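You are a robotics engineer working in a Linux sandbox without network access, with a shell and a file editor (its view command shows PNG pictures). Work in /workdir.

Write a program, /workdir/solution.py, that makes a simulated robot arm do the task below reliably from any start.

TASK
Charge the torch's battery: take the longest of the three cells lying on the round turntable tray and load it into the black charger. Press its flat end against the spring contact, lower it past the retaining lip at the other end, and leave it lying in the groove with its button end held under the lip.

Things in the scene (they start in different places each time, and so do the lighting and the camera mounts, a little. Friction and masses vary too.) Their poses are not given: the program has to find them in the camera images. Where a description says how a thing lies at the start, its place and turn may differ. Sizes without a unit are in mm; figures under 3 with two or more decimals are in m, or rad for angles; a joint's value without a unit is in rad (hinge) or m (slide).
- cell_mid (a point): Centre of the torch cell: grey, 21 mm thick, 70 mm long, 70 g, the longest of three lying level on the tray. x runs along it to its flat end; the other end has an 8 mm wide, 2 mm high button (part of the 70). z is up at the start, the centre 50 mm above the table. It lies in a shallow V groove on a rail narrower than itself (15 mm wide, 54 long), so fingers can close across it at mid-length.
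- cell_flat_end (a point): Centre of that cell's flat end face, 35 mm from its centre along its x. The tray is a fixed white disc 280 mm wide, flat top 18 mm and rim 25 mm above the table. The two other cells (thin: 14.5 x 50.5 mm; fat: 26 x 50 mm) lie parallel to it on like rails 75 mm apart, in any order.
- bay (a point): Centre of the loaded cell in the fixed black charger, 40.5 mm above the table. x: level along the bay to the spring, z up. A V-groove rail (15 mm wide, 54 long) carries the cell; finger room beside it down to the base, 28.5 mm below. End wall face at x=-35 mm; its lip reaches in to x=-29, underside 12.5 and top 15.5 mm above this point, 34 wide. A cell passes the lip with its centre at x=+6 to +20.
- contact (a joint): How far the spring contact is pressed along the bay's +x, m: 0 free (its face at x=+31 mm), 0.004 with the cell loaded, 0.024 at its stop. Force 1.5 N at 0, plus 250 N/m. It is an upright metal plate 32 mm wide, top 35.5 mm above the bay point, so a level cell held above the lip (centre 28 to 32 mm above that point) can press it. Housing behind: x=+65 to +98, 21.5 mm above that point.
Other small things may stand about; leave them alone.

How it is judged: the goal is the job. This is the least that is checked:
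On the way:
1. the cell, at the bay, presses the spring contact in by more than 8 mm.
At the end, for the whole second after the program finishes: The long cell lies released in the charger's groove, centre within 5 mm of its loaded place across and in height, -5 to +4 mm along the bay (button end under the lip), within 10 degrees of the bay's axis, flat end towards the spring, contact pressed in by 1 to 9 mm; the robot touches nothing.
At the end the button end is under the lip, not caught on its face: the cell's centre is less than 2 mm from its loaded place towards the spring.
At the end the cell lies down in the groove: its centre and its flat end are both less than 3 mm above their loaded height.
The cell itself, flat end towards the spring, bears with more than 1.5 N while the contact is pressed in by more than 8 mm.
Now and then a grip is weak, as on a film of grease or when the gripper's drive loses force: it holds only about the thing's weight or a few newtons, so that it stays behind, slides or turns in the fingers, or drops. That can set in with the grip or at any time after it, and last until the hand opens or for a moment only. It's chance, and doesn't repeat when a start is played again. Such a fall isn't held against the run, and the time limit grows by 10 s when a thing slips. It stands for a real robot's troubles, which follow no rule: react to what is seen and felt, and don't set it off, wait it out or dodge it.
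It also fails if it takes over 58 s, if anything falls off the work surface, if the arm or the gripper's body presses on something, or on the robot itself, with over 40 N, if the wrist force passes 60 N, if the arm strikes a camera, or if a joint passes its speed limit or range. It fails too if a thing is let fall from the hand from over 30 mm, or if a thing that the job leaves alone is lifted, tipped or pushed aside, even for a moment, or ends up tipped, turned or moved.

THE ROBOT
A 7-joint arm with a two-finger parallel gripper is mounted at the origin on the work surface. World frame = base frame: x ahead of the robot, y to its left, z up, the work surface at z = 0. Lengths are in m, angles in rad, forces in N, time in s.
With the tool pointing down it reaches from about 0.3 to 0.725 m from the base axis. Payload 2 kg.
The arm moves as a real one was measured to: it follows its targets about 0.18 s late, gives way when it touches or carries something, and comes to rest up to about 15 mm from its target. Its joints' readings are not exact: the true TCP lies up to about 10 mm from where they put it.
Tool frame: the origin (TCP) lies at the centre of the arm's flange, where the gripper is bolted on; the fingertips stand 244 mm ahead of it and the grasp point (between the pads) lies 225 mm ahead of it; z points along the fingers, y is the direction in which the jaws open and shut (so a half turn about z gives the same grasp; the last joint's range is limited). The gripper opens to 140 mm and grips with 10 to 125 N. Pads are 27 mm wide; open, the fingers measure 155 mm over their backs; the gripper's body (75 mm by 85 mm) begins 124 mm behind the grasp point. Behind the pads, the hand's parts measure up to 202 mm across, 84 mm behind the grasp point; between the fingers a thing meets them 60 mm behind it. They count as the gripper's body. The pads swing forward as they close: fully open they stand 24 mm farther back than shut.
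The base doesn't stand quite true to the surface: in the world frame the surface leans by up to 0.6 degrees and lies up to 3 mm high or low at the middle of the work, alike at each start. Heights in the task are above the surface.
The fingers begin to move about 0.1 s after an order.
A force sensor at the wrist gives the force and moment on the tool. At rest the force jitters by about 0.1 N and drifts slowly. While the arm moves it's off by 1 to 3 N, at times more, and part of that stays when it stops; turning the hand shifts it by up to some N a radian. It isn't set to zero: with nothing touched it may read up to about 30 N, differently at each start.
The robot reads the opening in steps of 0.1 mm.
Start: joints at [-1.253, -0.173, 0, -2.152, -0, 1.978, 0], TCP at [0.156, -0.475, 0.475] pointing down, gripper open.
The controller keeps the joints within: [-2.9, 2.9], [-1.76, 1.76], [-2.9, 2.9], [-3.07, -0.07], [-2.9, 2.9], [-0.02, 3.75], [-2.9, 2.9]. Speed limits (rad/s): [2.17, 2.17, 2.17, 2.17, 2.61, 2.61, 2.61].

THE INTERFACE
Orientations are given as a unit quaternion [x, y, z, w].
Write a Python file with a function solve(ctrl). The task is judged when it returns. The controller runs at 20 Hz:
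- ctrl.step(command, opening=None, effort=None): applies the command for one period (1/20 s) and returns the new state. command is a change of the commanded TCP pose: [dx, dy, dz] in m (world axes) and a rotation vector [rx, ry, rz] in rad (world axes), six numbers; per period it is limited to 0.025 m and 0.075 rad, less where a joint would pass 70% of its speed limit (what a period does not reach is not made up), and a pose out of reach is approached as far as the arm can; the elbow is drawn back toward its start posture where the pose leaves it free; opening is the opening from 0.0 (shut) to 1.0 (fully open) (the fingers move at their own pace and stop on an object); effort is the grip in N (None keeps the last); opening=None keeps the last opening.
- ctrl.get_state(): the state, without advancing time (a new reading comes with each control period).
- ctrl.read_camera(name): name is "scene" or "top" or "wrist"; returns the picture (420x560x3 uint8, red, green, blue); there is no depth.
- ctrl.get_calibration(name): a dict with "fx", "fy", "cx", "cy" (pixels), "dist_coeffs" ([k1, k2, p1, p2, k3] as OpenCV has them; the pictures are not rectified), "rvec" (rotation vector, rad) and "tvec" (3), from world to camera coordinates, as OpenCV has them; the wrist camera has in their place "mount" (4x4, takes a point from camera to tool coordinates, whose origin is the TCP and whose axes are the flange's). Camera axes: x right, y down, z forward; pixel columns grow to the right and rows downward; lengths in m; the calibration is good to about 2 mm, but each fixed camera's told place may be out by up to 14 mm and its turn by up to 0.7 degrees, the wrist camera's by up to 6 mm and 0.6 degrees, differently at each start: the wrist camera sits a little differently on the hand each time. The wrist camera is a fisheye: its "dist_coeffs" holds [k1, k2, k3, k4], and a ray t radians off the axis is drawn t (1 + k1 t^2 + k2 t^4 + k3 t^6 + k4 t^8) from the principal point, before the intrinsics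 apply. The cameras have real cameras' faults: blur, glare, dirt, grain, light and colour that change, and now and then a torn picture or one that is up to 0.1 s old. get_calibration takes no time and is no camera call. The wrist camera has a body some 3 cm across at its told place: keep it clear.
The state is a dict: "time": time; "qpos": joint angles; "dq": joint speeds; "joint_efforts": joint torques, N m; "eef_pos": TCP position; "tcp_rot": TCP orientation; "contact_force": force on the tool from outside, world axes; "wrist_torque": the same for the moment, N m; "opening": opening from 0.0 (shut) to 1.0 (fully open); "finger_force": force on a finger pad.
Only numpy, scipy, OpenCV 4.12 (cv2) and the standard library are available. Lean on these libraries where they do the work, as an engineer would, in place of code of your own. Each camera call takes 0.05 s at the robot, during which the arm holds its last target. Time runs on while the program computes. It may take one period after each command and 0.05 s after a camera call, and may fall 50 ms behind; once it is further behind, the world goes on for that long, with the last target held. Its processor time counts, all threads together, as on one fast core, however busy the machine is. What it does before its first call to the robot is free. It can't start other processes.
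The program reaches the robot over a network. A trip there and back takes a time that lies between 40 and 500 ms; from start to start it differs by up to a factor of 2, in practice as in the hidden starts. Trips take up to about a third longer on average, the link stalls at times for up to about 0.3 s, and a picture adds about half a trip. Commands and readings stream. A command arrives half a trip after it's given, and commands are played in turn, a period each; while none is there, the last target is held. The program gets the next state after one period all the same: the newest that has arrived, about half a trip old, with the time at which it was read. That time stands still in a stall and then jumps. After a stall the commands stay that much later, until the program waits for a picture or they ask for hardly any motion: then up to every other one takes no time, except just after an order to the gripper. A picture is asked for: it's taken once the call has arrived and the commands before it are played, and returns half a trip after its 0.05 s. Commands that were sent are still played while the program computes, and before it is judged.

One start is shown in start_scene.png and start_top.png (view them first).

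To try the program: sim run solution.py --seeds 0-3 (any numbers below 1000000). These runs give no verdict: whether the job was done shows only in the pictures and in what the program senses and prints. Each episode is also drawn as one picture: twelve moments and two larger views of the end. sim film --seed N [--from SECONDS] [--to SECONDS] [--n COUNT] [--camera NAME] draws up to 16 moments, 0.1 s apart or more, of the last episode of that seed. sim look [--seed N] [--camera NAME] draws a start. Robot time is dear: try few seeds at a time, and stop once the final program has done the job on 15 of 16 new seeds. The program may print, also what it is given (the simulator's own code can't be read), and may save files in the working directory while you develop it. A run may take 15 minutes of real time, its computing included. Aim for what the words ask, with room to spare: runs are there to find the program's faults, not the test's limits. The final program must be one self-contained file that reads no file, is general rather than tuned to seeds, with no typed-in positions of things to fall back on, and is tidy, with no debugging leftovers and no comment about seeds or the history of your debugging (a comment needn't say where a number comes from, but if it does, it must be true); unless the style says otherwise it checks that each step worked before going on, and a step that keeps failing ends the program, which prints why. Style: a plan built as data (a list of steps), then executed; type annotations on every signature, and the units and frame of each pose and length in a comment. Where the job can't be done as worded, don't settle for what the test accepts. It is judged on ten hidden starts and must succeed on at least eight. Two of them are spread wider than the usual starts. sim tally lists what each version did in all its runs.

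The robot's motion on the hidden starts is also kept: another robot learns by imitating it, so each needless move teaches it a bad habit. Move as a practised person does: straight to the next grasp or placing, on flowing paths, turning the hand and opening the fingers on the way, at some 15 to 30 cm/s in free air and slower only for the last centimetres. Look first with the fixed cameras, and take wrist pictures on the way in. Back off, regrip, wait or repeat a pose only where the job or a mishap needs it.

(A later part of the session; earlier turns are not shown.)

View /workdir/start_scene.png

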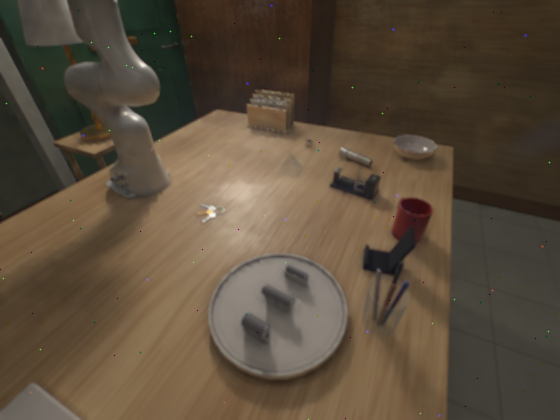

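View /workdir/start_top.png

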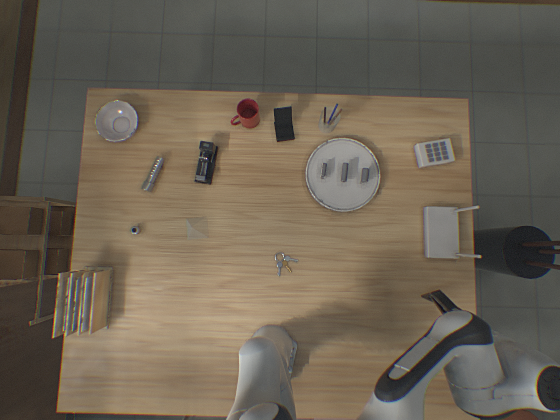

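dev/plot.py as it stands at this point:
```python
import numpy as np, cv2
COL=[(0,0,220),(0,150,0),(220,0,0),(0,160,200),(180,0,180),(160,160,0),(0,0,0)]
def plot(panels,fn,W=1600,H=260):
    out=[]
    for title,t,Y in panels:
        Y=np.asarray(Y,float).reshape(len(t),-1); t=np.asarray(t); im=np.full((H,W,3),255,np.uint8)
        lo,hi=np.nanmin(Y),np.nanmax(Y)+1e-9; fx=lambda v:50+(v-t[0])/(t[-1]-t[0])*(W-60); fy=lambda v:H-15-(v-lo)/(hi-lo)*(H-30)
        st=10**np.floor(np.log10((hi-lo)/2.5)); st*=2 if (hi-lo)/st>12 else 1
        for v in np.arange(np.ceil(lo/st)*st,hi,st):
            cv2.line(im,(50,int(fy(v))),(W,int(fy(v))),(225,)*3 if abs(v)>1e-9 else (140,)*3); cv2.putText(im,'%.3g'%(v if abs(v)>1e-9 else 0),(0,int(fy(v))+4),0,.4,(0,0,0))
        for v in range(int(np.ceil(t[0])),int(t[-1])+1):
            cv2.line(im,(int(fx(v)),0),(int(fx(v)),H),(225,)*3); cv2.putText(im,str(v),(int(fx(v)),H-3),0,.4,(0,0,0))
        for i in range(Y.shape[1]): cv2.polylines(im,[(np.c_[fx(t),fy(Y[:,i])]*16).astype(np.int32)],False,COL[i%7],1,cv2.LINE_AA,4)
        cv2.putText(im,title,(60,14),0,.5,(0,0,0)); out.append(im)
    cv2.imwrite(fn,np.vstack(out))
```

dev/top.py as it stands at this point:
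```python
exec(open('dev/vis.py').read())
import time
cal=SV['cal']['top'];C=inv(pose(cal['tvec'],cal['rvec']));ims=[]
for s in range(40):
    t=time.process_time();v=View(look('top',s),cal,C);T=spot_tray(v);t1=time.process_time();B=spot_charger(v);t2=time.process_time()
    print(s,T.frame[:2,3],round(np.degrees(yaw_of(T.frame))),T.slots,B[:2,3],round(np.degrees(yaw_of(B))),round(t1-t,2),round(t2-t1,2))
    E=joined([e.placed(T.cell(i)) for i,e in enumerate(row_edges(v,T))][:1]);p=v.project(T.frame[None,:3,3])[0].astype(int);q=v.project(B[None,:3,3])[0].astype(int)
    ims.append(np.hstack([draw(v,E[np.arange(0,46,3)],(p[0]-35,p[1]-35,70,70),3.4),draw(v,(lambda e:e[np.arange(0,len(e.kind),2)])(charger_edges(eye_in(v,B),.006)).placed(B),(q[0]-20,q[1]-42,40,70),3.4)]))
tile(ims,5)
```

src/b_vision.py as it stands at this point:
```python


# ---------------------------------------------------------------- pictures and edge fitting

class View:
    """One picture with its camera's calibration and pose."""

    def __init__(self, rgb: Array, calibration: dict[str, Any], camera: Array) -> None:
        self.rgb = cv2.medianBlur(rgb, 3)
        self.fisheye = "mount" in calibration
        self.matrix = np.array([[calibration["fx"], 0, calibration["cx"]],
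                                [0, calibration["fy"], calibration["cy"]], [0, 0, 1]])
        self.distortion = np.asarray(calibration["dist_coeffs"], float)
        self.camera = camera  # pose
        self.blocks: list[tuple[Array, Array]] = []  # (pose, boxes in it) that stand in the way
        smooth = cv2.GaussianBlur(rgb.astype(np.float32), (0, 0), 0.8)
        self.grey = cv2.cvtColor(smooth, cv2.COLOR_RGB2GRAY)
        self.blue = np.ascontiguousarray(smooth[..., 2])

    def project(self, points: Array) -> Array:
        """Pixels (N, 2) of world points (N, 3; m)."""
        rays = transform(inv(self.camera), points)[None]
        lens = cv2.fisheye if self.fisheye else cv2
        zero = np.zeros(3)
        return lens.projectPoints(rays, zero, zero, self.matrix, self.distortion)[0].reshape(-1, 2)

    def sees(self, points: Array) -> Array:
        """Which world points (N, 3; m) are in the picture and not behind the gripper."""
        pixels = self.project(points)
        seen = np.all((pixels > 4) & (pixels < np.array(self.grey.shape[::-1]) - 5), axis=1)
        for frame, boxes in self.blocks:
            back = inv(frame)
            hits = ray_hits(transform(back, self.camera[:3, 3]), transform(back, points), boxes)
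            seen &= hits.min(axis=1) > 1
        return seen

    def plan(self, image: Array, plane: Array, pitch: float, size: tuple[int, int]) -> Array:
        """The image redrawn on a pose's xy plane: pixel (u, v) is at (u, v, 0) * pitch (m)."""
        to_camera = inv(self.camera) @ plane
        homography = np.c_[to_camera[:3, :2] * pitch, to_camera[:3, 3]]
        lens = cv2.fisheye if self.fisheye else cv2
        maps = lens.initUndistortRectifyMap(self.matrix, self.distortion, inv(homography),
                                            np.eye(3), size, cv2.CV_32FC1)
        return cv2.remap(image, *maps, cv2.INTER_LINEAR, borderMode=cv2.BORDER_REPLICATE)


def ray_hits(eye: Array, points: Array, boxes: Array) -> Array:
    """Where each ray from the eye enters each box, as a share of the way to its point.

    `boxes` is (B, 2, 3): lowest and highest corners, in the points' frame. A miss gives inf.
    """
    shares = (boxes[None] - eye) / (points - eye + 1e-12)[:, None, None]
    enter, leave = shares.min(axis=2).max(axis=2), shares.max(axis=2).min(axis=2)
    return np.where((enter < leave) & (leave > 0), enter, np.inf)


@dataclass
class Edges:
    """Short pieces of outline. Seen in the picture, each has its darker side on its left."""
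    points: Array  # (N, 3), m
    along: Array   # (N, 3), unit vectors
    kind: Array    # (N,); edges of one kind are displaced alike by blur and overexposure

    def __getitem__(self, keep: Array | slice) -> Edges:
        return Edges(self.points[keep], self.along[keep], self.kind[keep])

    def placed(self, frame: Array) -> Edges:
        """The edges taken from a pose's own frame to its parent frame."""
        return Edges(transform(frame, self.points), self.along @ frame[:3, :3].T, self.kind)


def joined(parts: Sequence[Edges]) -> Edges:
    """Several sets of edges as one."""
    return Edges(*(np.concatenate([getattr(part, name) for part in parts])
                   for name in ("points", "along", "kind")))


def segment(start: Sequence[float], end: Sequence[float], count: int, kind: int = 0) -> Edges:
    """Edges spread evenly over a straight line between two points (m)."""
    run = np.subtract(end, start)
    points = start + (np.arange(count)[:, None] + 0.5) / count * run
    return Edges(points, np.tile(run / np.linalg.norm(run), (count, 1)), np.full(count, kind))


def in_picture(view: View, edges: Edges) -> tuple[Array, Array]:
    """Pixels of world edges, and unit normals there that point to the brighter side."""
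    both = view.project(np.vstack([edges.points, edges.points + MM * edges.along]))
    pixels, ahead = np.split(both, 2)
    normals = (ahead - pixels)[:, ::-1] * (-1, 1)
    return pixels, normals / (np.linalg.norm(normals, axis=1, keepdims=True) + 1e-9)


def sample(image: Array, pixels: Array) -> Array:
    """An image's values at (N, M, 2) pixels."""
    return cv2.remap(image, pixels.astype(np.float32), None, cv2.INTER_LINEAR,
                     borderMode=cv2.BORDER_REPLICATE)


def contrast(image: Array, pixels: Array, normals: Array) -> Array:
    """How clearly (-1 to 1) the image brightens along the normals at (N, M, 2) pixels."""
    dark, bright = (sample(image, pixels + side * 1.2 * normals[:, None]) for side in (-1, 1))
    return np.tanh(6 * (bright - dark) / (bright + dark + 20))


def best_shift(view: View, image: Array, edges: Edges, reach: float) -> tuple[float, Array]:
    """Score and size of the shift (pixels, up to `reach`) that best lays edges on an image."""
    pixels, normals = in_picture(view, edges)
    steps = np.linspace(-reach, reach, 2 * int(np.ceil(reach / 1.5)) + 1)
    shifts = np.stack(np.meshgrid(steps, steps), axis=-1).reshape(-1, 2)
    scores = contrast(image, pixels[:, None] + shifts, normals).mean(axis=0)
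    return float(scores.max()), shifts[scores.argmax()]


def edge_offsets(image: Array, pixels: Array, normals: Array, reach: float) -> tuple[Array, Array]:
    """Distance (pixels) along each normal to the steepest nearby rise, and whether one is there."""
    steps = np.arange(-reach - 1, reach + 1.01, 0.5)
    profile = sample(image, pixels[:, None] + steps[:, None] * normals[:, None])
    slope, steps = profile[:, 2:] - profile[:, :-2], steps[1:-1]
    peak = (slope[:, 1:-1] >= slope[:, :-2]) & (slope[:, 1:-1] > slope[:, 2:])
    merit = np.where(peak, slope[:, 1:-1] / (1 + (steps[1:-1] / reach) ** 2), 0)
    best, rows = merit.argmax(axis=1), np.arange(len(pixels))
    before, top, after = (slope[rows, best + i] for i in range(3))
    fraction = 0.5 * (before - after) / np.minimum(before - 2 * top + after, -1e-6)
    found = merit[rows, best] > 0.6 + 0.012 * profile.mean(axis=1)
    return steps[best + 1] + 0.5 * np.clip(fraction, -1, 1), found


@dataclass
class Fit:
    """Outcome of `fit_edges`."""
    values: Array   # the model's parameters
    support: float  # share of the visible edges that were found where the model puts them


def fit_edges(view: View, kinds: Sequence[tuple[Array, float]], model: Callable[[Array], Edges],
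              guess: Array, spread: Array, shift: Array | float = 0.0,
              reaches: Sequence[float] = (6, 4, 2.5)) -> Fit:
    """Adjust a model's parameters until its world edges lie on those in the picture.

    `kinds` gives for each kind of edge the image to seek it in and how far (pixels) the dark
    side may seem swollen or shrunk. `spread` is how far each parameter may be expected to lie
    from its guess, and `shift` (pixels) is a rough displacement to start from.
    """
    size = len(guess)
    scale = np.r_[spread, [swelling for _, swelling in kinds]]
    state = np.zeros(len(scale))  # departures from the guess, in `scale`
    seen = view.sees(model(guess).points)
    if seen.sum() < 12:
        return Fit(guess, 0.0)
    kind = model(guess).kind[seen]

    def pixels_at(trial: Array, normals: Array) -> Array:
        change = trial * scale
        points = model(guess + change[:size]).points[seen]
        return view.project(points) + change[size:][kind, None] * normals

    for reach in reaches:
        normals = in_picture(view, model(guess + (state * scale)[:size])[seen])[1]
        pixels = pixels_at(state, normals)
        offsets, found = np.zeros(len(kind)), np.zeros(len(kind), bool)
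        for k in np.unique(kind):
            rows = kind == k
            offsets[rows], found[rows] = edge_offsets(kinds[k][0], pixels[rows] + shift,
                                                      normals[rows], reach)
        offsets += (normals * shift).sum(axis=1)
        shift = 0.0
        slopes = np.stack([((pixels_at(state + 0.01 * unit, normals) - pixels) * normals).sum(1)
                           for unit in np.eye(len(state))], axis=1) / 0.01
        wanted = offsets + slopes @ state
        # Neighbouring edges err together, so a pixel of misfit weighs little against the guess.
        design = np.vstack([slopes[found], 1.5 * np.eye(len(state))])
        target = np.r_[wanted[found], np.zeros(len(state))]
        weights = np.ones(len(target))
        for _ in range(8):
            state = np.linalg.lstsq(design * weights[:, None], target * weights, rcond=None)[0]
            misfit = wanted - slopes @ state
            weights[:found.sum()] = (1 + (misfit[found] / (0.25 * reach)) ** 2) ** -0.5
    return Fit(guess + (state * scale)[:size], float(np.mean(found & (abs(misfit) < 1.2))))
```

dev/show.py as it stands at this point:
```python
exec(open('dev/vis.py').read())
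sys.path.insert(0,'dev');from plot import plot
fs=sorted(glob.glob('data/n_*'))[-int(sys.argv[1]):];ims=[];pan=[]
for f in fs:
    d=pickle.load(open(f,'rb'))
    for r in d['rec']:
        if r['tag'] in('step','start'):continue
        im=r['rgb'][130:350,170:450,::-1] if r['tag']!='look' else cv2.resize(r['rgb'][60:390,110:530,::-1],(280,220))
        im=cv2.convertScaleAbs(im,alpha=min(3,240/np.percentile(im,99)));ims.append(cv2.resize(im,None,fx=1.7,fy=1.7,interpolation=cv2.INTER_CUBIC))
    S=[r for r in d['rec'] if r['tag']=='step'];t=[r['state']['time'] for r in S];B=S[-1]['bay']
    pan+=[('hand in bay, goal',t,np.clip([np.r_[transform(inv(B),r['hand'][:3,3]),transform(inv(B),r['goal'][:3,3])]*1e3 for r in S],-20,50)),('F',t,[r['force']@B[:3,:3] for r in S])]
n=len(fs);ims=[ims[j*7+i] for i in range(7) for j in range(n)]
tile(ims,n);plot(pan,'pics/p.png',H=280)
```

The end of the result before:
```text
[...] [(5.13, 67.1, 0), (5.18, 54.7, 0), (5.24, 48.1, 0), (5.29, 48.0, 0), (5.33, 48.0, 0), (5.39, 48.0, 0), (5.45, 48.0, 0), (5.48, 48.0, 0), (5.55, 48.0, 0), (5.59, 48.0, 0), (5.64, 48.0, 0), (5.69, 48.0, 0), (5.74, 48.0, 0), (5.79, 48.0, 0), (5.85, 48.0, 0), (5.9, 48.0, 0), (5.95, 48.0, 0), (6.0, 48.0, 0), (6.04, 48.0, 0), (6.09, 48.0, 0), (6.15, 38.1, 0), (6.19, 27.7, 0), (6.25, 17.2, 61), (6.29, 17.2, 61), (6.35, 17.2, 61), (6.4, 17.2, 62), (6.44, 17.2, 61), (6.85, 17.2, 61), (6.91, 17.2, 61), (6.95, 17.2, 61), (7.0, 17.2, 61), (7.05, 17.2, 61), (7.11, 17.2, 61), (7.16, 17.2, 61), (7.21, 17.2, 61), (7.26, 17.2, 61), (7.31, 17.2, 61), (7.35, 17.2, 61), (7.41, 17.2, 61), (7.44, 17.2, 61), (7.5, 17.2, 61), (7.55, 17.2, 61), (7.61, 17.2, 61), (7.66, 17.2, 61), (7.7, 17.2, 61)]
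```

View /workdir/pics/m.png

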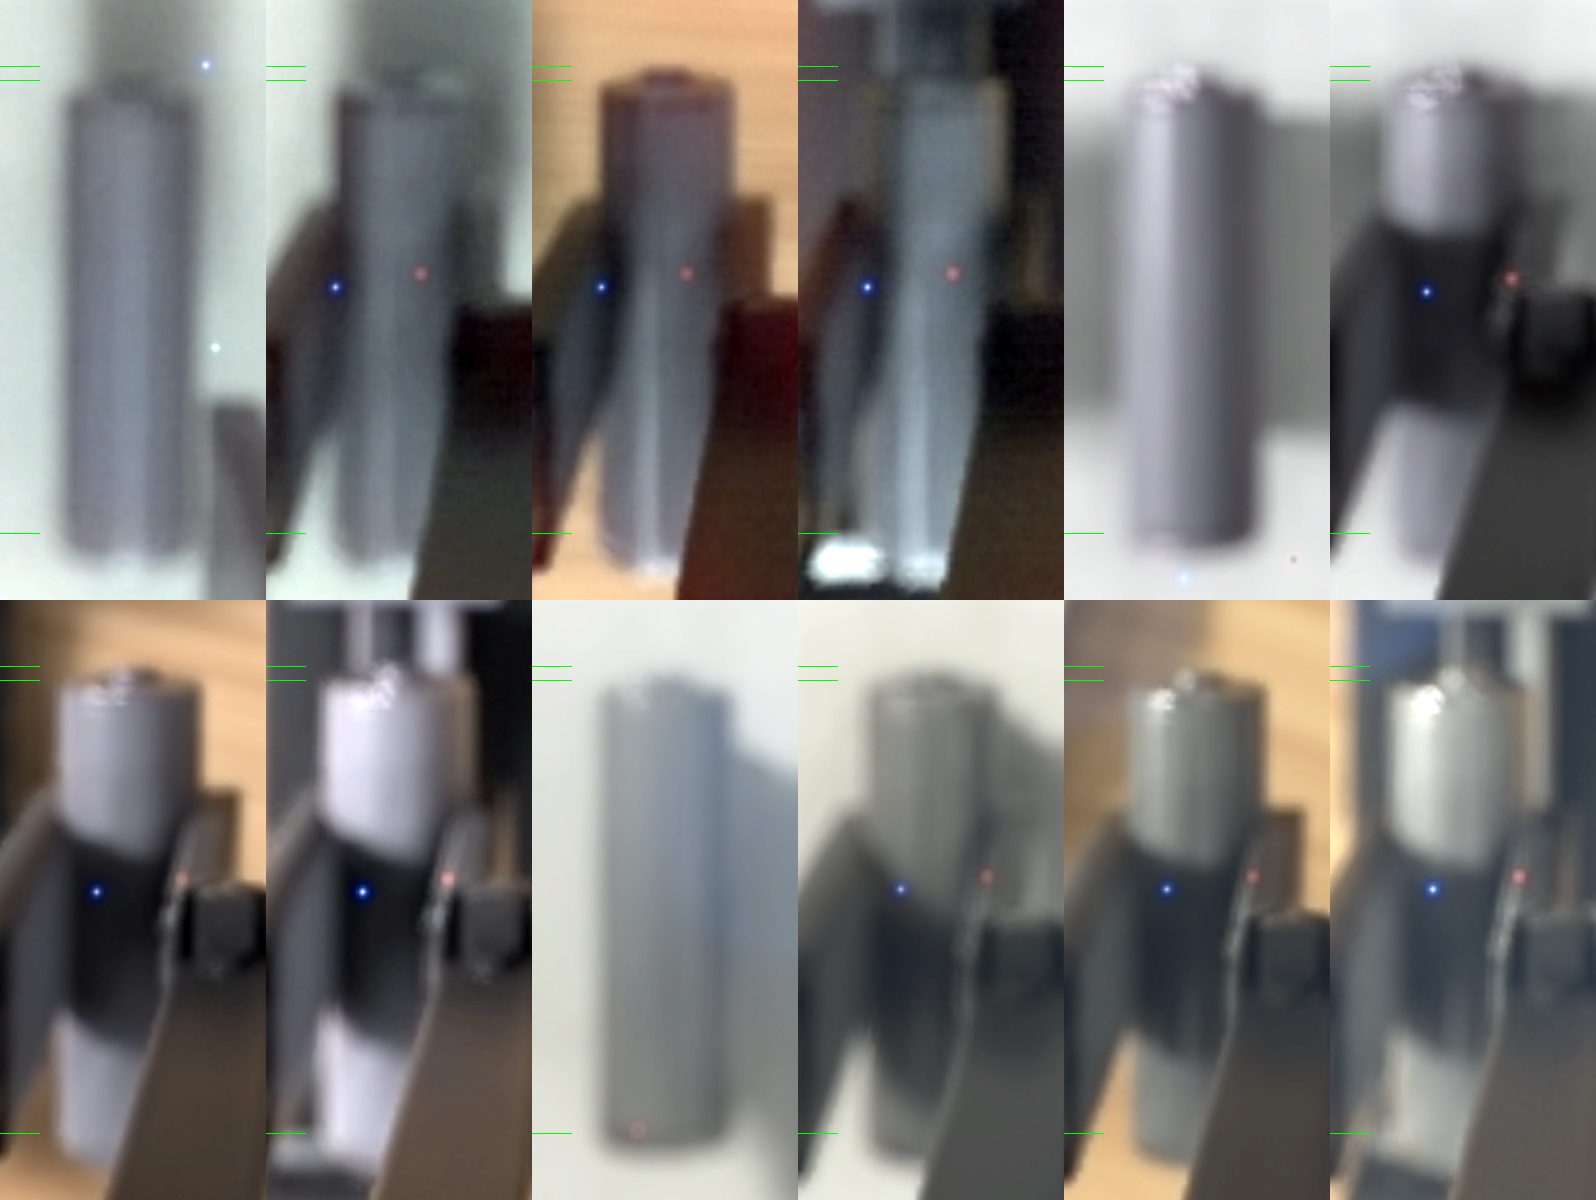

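```bash
cd /workdir; cat > dev/ba2.py <<'E'
exec(open('dev/vis.py').read())
obs=[];G=[]
def add(g,q,Mt,E,F,kind,v,imgs):
    W=E.placed(F);s=v.sees(W.points);W=W[s];E=E[s];px,nr=in_picture(v,W);off=np.zeros(len(px));ok=off>0
    for k in np.unique(E.kind):
        r=E.kind==k;off[r],ok[r]=edge_offsets(imgs[k],px[r],nr[r],3)
    if kind==1: ok&=(E.kind==0)|(np.arange(len(ok))%2==0)
    obs.append((g,q,Mt,kind,E[ok],(px+off[:,None]*nr)[ok],nr[ok],v))
def tray(g,q,Mt,v,T,cells,sl=None):
    T,s=measure_tray(v,T,cells);sl=T.slides if sl is None else sl
    add(g,q,Mt,joined([rim_edges(90)]+[row_edges(v,T,1)[i].placed(rail_place(i,T.slots[i],sl[i])) for i in cells]),T.frame,0,v,[v.blue,v.grey]);return T
def bay(g,q,Mt,v,B,d):
    B,s=measure_bay(v,B,d,.003);add(g,q,Mt,charger_edges(eye_in(v,B)),B,1,v,[v.grey]*4);return B
cal=SV['cal']['wrist'];PIC={p[0]:p for p in SV['pics'][:-2]};M=measure_mount(PIC['start'][2],cal)[0]
def wview(p):
    T=kinematics(p[4]['qpos'])[0];v=View(p[2],cal,T@M);v.blocks=[(T,gripper_boxes(p[4]['opening']*.14))];return v
c=SV['cal']['top'];tv=View(PIC['top'][2],c,inv(pose(c['tvec'],c['rvec'])));T0=spot_tray(tv);B0=spot_charger(tv)
for n in('c200','c140','c100'): v=wview(PIC[n]);T=tray(0,PIC[n][4]['qpos'],M,v,find_row(v,T0),range(3),[-.002,.0005,-.0012])
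for n in('b200','b140','b115','bfwd','bside','btilt'): B=bay(0,PIC[n][4]['qpos'],M,wview(PIC[n]),B0,.025)
G.append((T.frame,B))
for f in sorted(glob.glob('data/n_*')):
    d=pickle.load(open(f,'rb'));R={r['tag']:r for r in d['rec']};g=len(G)
    def V(r):
        v=View(r['rgb'],cal,r['camera']);v.blocks=[(r['tool'],gripper_boxes(r['state']['opening']*.14))]+([(r['tool']@HAND_IN_TOOL@r['held'],cell_box())] if r['held'] is not None else []);return v
    T=Tray(*R['grasp']['tray']);sl=T.slides
    for n,cs in(('hover',range(3)),('grasp',(1,2))): r=R[n];T=tray(g,r['state']['qpos'],r['mount'],V(r),T,cs,sl)
    for n in('look','pressed','down','done'): r=R[n];B=bay(g,r['state']['qpos'],r['mount'],V(r),r['bay'],.015 if n=='look' else .003)
    G.append((T.frame,B))
NP=3+6+6
sc=np.r_[[.004,.01,.01,.01,.03,.02,.01],[.003,.008,.008],np.tile(np.r_[[.004]*3,[.03,.03,.05]*2,[1,1,1,3,3,3]],len(G)),np.full(2*len(G),.0005)]
def res(z,split=False):
    x=z*sc;r=[z*2];P=pose((.55,0,x[7]),(x[8],x[9],0))@pose((-.55,0,0))
    for g,q,Mt,k,E,t,nr,v in obs:
        y=x[10+NP*g:][:NP];piv=inv(Mt)@pose((0,0,.21));v.camera=kinematics(q+x[:7])[0]@Mt@piv@pose((0,0,0),y[:3])@inv(piv)
        F=G[g][k];a=y[3+3*k:];F=P@level((F[0,3]+a[0],F[1,3]+a[1],k*BAY_HEIGHT+x[10+NP*len(G)+2*g+k]),yaw_of(F)+a[2])
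        r.append(((v.project(transform(F,E.points))-t)*nr).sum(1)+y[9+2*k+E.kind])
    return r if split else np.concatenate(r)
s=least_squares(res,np.zeros(len(sc)),loss='soft_l1',f_scale=.5,max_nfev=25);x=s.x*sc
print('q',x[:7]*1e3,'plane',x[7:10]*1e3);print(x[10:10+NP*len(G)].reshape(-1,NP)*np.r_[[1e3]*9,[1]*6]);print(x[10+NP*len(G):]*1e3);print(np.array([np.mean(abs(r)) for r in res(s.x,True)[1:]]))
print(np.sqrt(np.diag(np.linalg.inv(s.jac.T@s.jac)))[:10]*sc[:10]*2e3)
E
time python3 dev/ba2.py
```

```text
q [ -0.05  -0.98  -3.91  -8.19  26.51  -0.2  -16.6 ] plane [ 2.62 12.56  8.35]
[[  4.82  -4.43   5.52  -5.62   5.75  -3.66  -3.63   8.78 -14.54  -2.11  -0.65  -0.61  -0.34   0.88  -1.95]
 [  2.35 -25.47  -0.99  -6.67   3.65  -7.06  -0.59  -0.42   9.8   -0.63  -0.03  -0.58   0.61   1.18  -1.2 ]
 [  5.64  -0.93  -1.96  -3.7    4.71  -9.35   2.9    0.73   7.07  -0.28  -0.51  -0.9   -0.64  -0.61  -1.41]
 [ -1.47   1.85   0.21  -6.69   1.82 -10.17   2.2    1.05   3.06   0.24  -0.3   -0.73  -0.5   -0.02  -1.21]]
[ 0.21 -1.36  0.29  0.06  0.14 -2.14  0.02 -1.15]
[0.49 0.46 0.57 0.44 0.41 0.47 0.52 0.63 0.46 0.54 0.59 0.89 0.73 1.37 0.54 0.61 0.77 0.41 0.31 0.32 0.36 0.53 0.65 0.34 0.43 0.37 0.34]
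[3.89 3.59 3.45 4.1  1.45 2.63 4.35 1.57 2.77 3.59]

real	0m16.386s
user	0m22.980s
sys	0m0.346s
```

```bash
cd /workdir; python3 - <<'E'
s=open('src/b_vision.py').read()
s=s.replace("        self.rgb = cv2.medianBlur(rgb, 3)\n","        self.rgb = rgb #DEV\n")
s=s.replace("""        self.blue = np.ascontiguousarray(smooth[..., 2])
""","""        red, _, self.blue = cv2.split(smooth)
        self.warmth = 200 * red / (red + self.blue + 10)  # wood is warm, in light or shade
        self.ground = np.maximum(2 * red - self.blue, 0)  # wood and tray both outshine a cell
""")
open('src/b_vision.py','w').write(s)
E
cat > dev/z2.py <<'E'
exec(open('dev/vis.py').read())
sys.path.insert(0,'dev');from plot import plot
ims=[];cal=SV['cal']['wrist'];pan=[]
def plate(v,B):
    p=v.plan(v.grey,B@pose((.020,-.012,.0355)),.00025,(120,96)).mean(0);return p
PIC={p[0]:p for p in SV['pics'][:-2]};M=measure_mount(PIC['start'][2],cal)[0]
for n in('b140','b115','bfwd'):
    T=kinematics(PIC[n][4]['qpos']+np.array([0,0,-3,-7,25,0,-10])*MM)[0];v=View(PIC[n][2],cal,T@M);v.blocks=[(T,gripper_boxes(.056))];B=measure_bay(v,level((.475,-.176,.042),.19),.015,.002)[0];pan.append(plate(v,B))
for f in sorted(glob.glob('data/n_*'))[-3:]:
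    d=pickle.load(open(f,'rb'));R={r['tag']:r for r in d['rec']}
    r=R['look'];v=View(r['rgb'],cal,r['camera']);C=r['tool']@HAND_IN_TOOL@r['held'];eye=eye_in(v,C)
    y=np.arange(-9,9.1,1.5)*MM;P=np.c_[y*0-.033,y,-np.sqrt(CELL_RADIUS**2-y*y)]
    E=Edges(P,np.tile([0,-1.,0],(len(y),1)),y*0).placed(C);px,nr=in_picture(v,E)
    for nm in('ground','warmth'): print(nm,edge_offsets(getattr(v,nm),px,nr,5)[0])
    E=cell_edges(eye).placed(C);px,nr=in_picture(v,E);o,ok=edge_offsets(v.ground,px,nr,4);print(np.where(ok,o,np.nan).round(1))
    v.blocks=[(r['tool'],gripper_boxes(r['state']['opening']*.14))];ims.append(draw(v,E,(250,170,130,160),4))
    r=R['done'];v=View(r['rgb'],cal,r['camera']);v.blocks=[(r['tool'],gripper_boxes(r['state']['opening']*.14))];B,s=measure_bay(v,r['bay'],.003,.001);pan.append(plate(v,B))
    E=cell_edges(eye_in(v,B)).placed(B);E.along*=-1;px,nr=in_picture(v,E);print('done',s,contrast(v.grey,px[:,None],nr)[:,0].round(1));ims.append(draw(v,E,(250,170,130,160),4))
ims.append(look('wrist',17)[...,::-1].copy())
tile(ims,4);plot([('plate',20+np.arange(120)*.25,np.array(pan).T)],'pics/p.png',H=400)
E
python3 dev/z2.py
```

View /workdir/pics/m.png

View /workdir/pics/p.png

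```text
ground [-1.62 -1.97 -2.3  -1.16 -0.85 -0.1  -0.09 -0.12 -0.09 -0.38 -1.64 -2.46 -1.72]
warmth [-4.16 -4.63 -4.64  3.29 -4.12 -3.14 -2.96 -2.9  -3.15 -3.82  1.74  1.08  1.6 ]
[ 0.3 -0.2 -0.3  0.1  0.4 -1.5 -0.7  0.4  1.1  1.1 -1.  -1.2  nan  nan  nan  nan -0.8 -1.2 -1.6 -2.6  2.2  0.9  1.4  0.8  1.1  0.3 -0.3 -1.  -1.3 -1.1 -1.2 -1.3 -2.4 -1.  -0.1 -0.1 -0.1 -1.  -2.2
  nan -0.9 -0.8  0.1 -0.9  0.   0.9]
done 0.9521739130434783 [ 0.   0.4  0.8  0.9  0.8  0.8  0.8  0.8  0.8  0.8  0.8  0.8  0.8  0.8  0.8  0.7  0.4  0.4  0.6  0.5  0.4  0.4  0.5  0.5  0.5  0.5  0.5  0.6  0.6  0.6  0.3  0.   0.   0.  -0.   0.   0.  -0.  -0.
 -0.2 -0.4 -0.6 -0.6 -0.6 -0.6 -0.5]
ground [-2.   -2.33 -2.05 -1.08 -0.44  0.09  0.09  0.39  0.48  0.13 -0.45 -0.46 -0.92]
warmth [-5.04 -5.5  -5.5  -5.5  -3.58 -2.14 -1.32 -0.51 -0.   -0.2  -2.6  -2.54 -2.57]
[-0.5 -0.5 -0.6 -0.9 -2.4  0.2  0.9 -1.2 -2.2 -2.5  1.4  nan  nan  nan  nan  nan -3.3 -2.7 -2.7 -3.3 -1.9 -1.9 -0.9 -1.6  0.1 -1.2  2.   nan  nan  nan  nan  nan -2.  -0.7  0.1  0.2  0.5 -0.1 -0.4
  nan  nan  nan  nan  nan  0.5  1.4]
done 0.9510204081632653 [-0.   0.2  0.7  0.8  0.8  0.8  0.8  0.8  0.8  0.8  0.8  0.8  0.8  0.7  0.7  0.7  0.7  0.7  0.7  0.7  0.7  0.7  0.7  0.7  0.7  0.7  0.7  0.6  0.7  0.7  0.5  0.   0.   0.  -0.   0.   0.   0.   0.
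  0.2  0.1  0.2  0.3  0.3  0.4  0.5]
ground [-2.58 -2.78 -2.48 -1.97 -1.16 -0.94 -0.97 -1.8  -5.13 -3.08 -1.35 -1.17 -0.86]
warmth [-0.3   4.79 -0.27  0.88 -4.1  -2.21 -1.9  -0.94 -0.14 -0.69 -3.5  -3.18 -2.72]
[-0.4 -0.4 -0.6 -0.4 -0.5 -3.2  nan  nan -1.4 -1.7 -2.  -1.6  nan  nan  nan  nan -1.3 -1.3 -2.3 -3.  -0.2 -1.2 -0.6 -1.5 -1.9  3.2  3.2  4.2 -1.5  0.6  nan  nan -2.5 -1.5 -0.9 -1.1  nan -1.3  nan
  nan  nan  nan  nan -0.3 -0.3 -0.4]
done 0.9402390438247012 [ 0.   0.2  0.6  0.6  0.6  0.6  0.6  0.6  0.5  0.5  0.6  0.6  0.5  0.5  0.4  0.4  0.6  0.6  0.7  0.7  0.7  0.7  0.7  0.7  0.7  0.7  0.7  0.7  0.7  0.7  0.4 -0.  -0.  -0.  -0.  -0.   0.  -0.  -0.
 -0.1 -0.1 -0.1 -0.1 -0.1 -0.1 -0. ]
```

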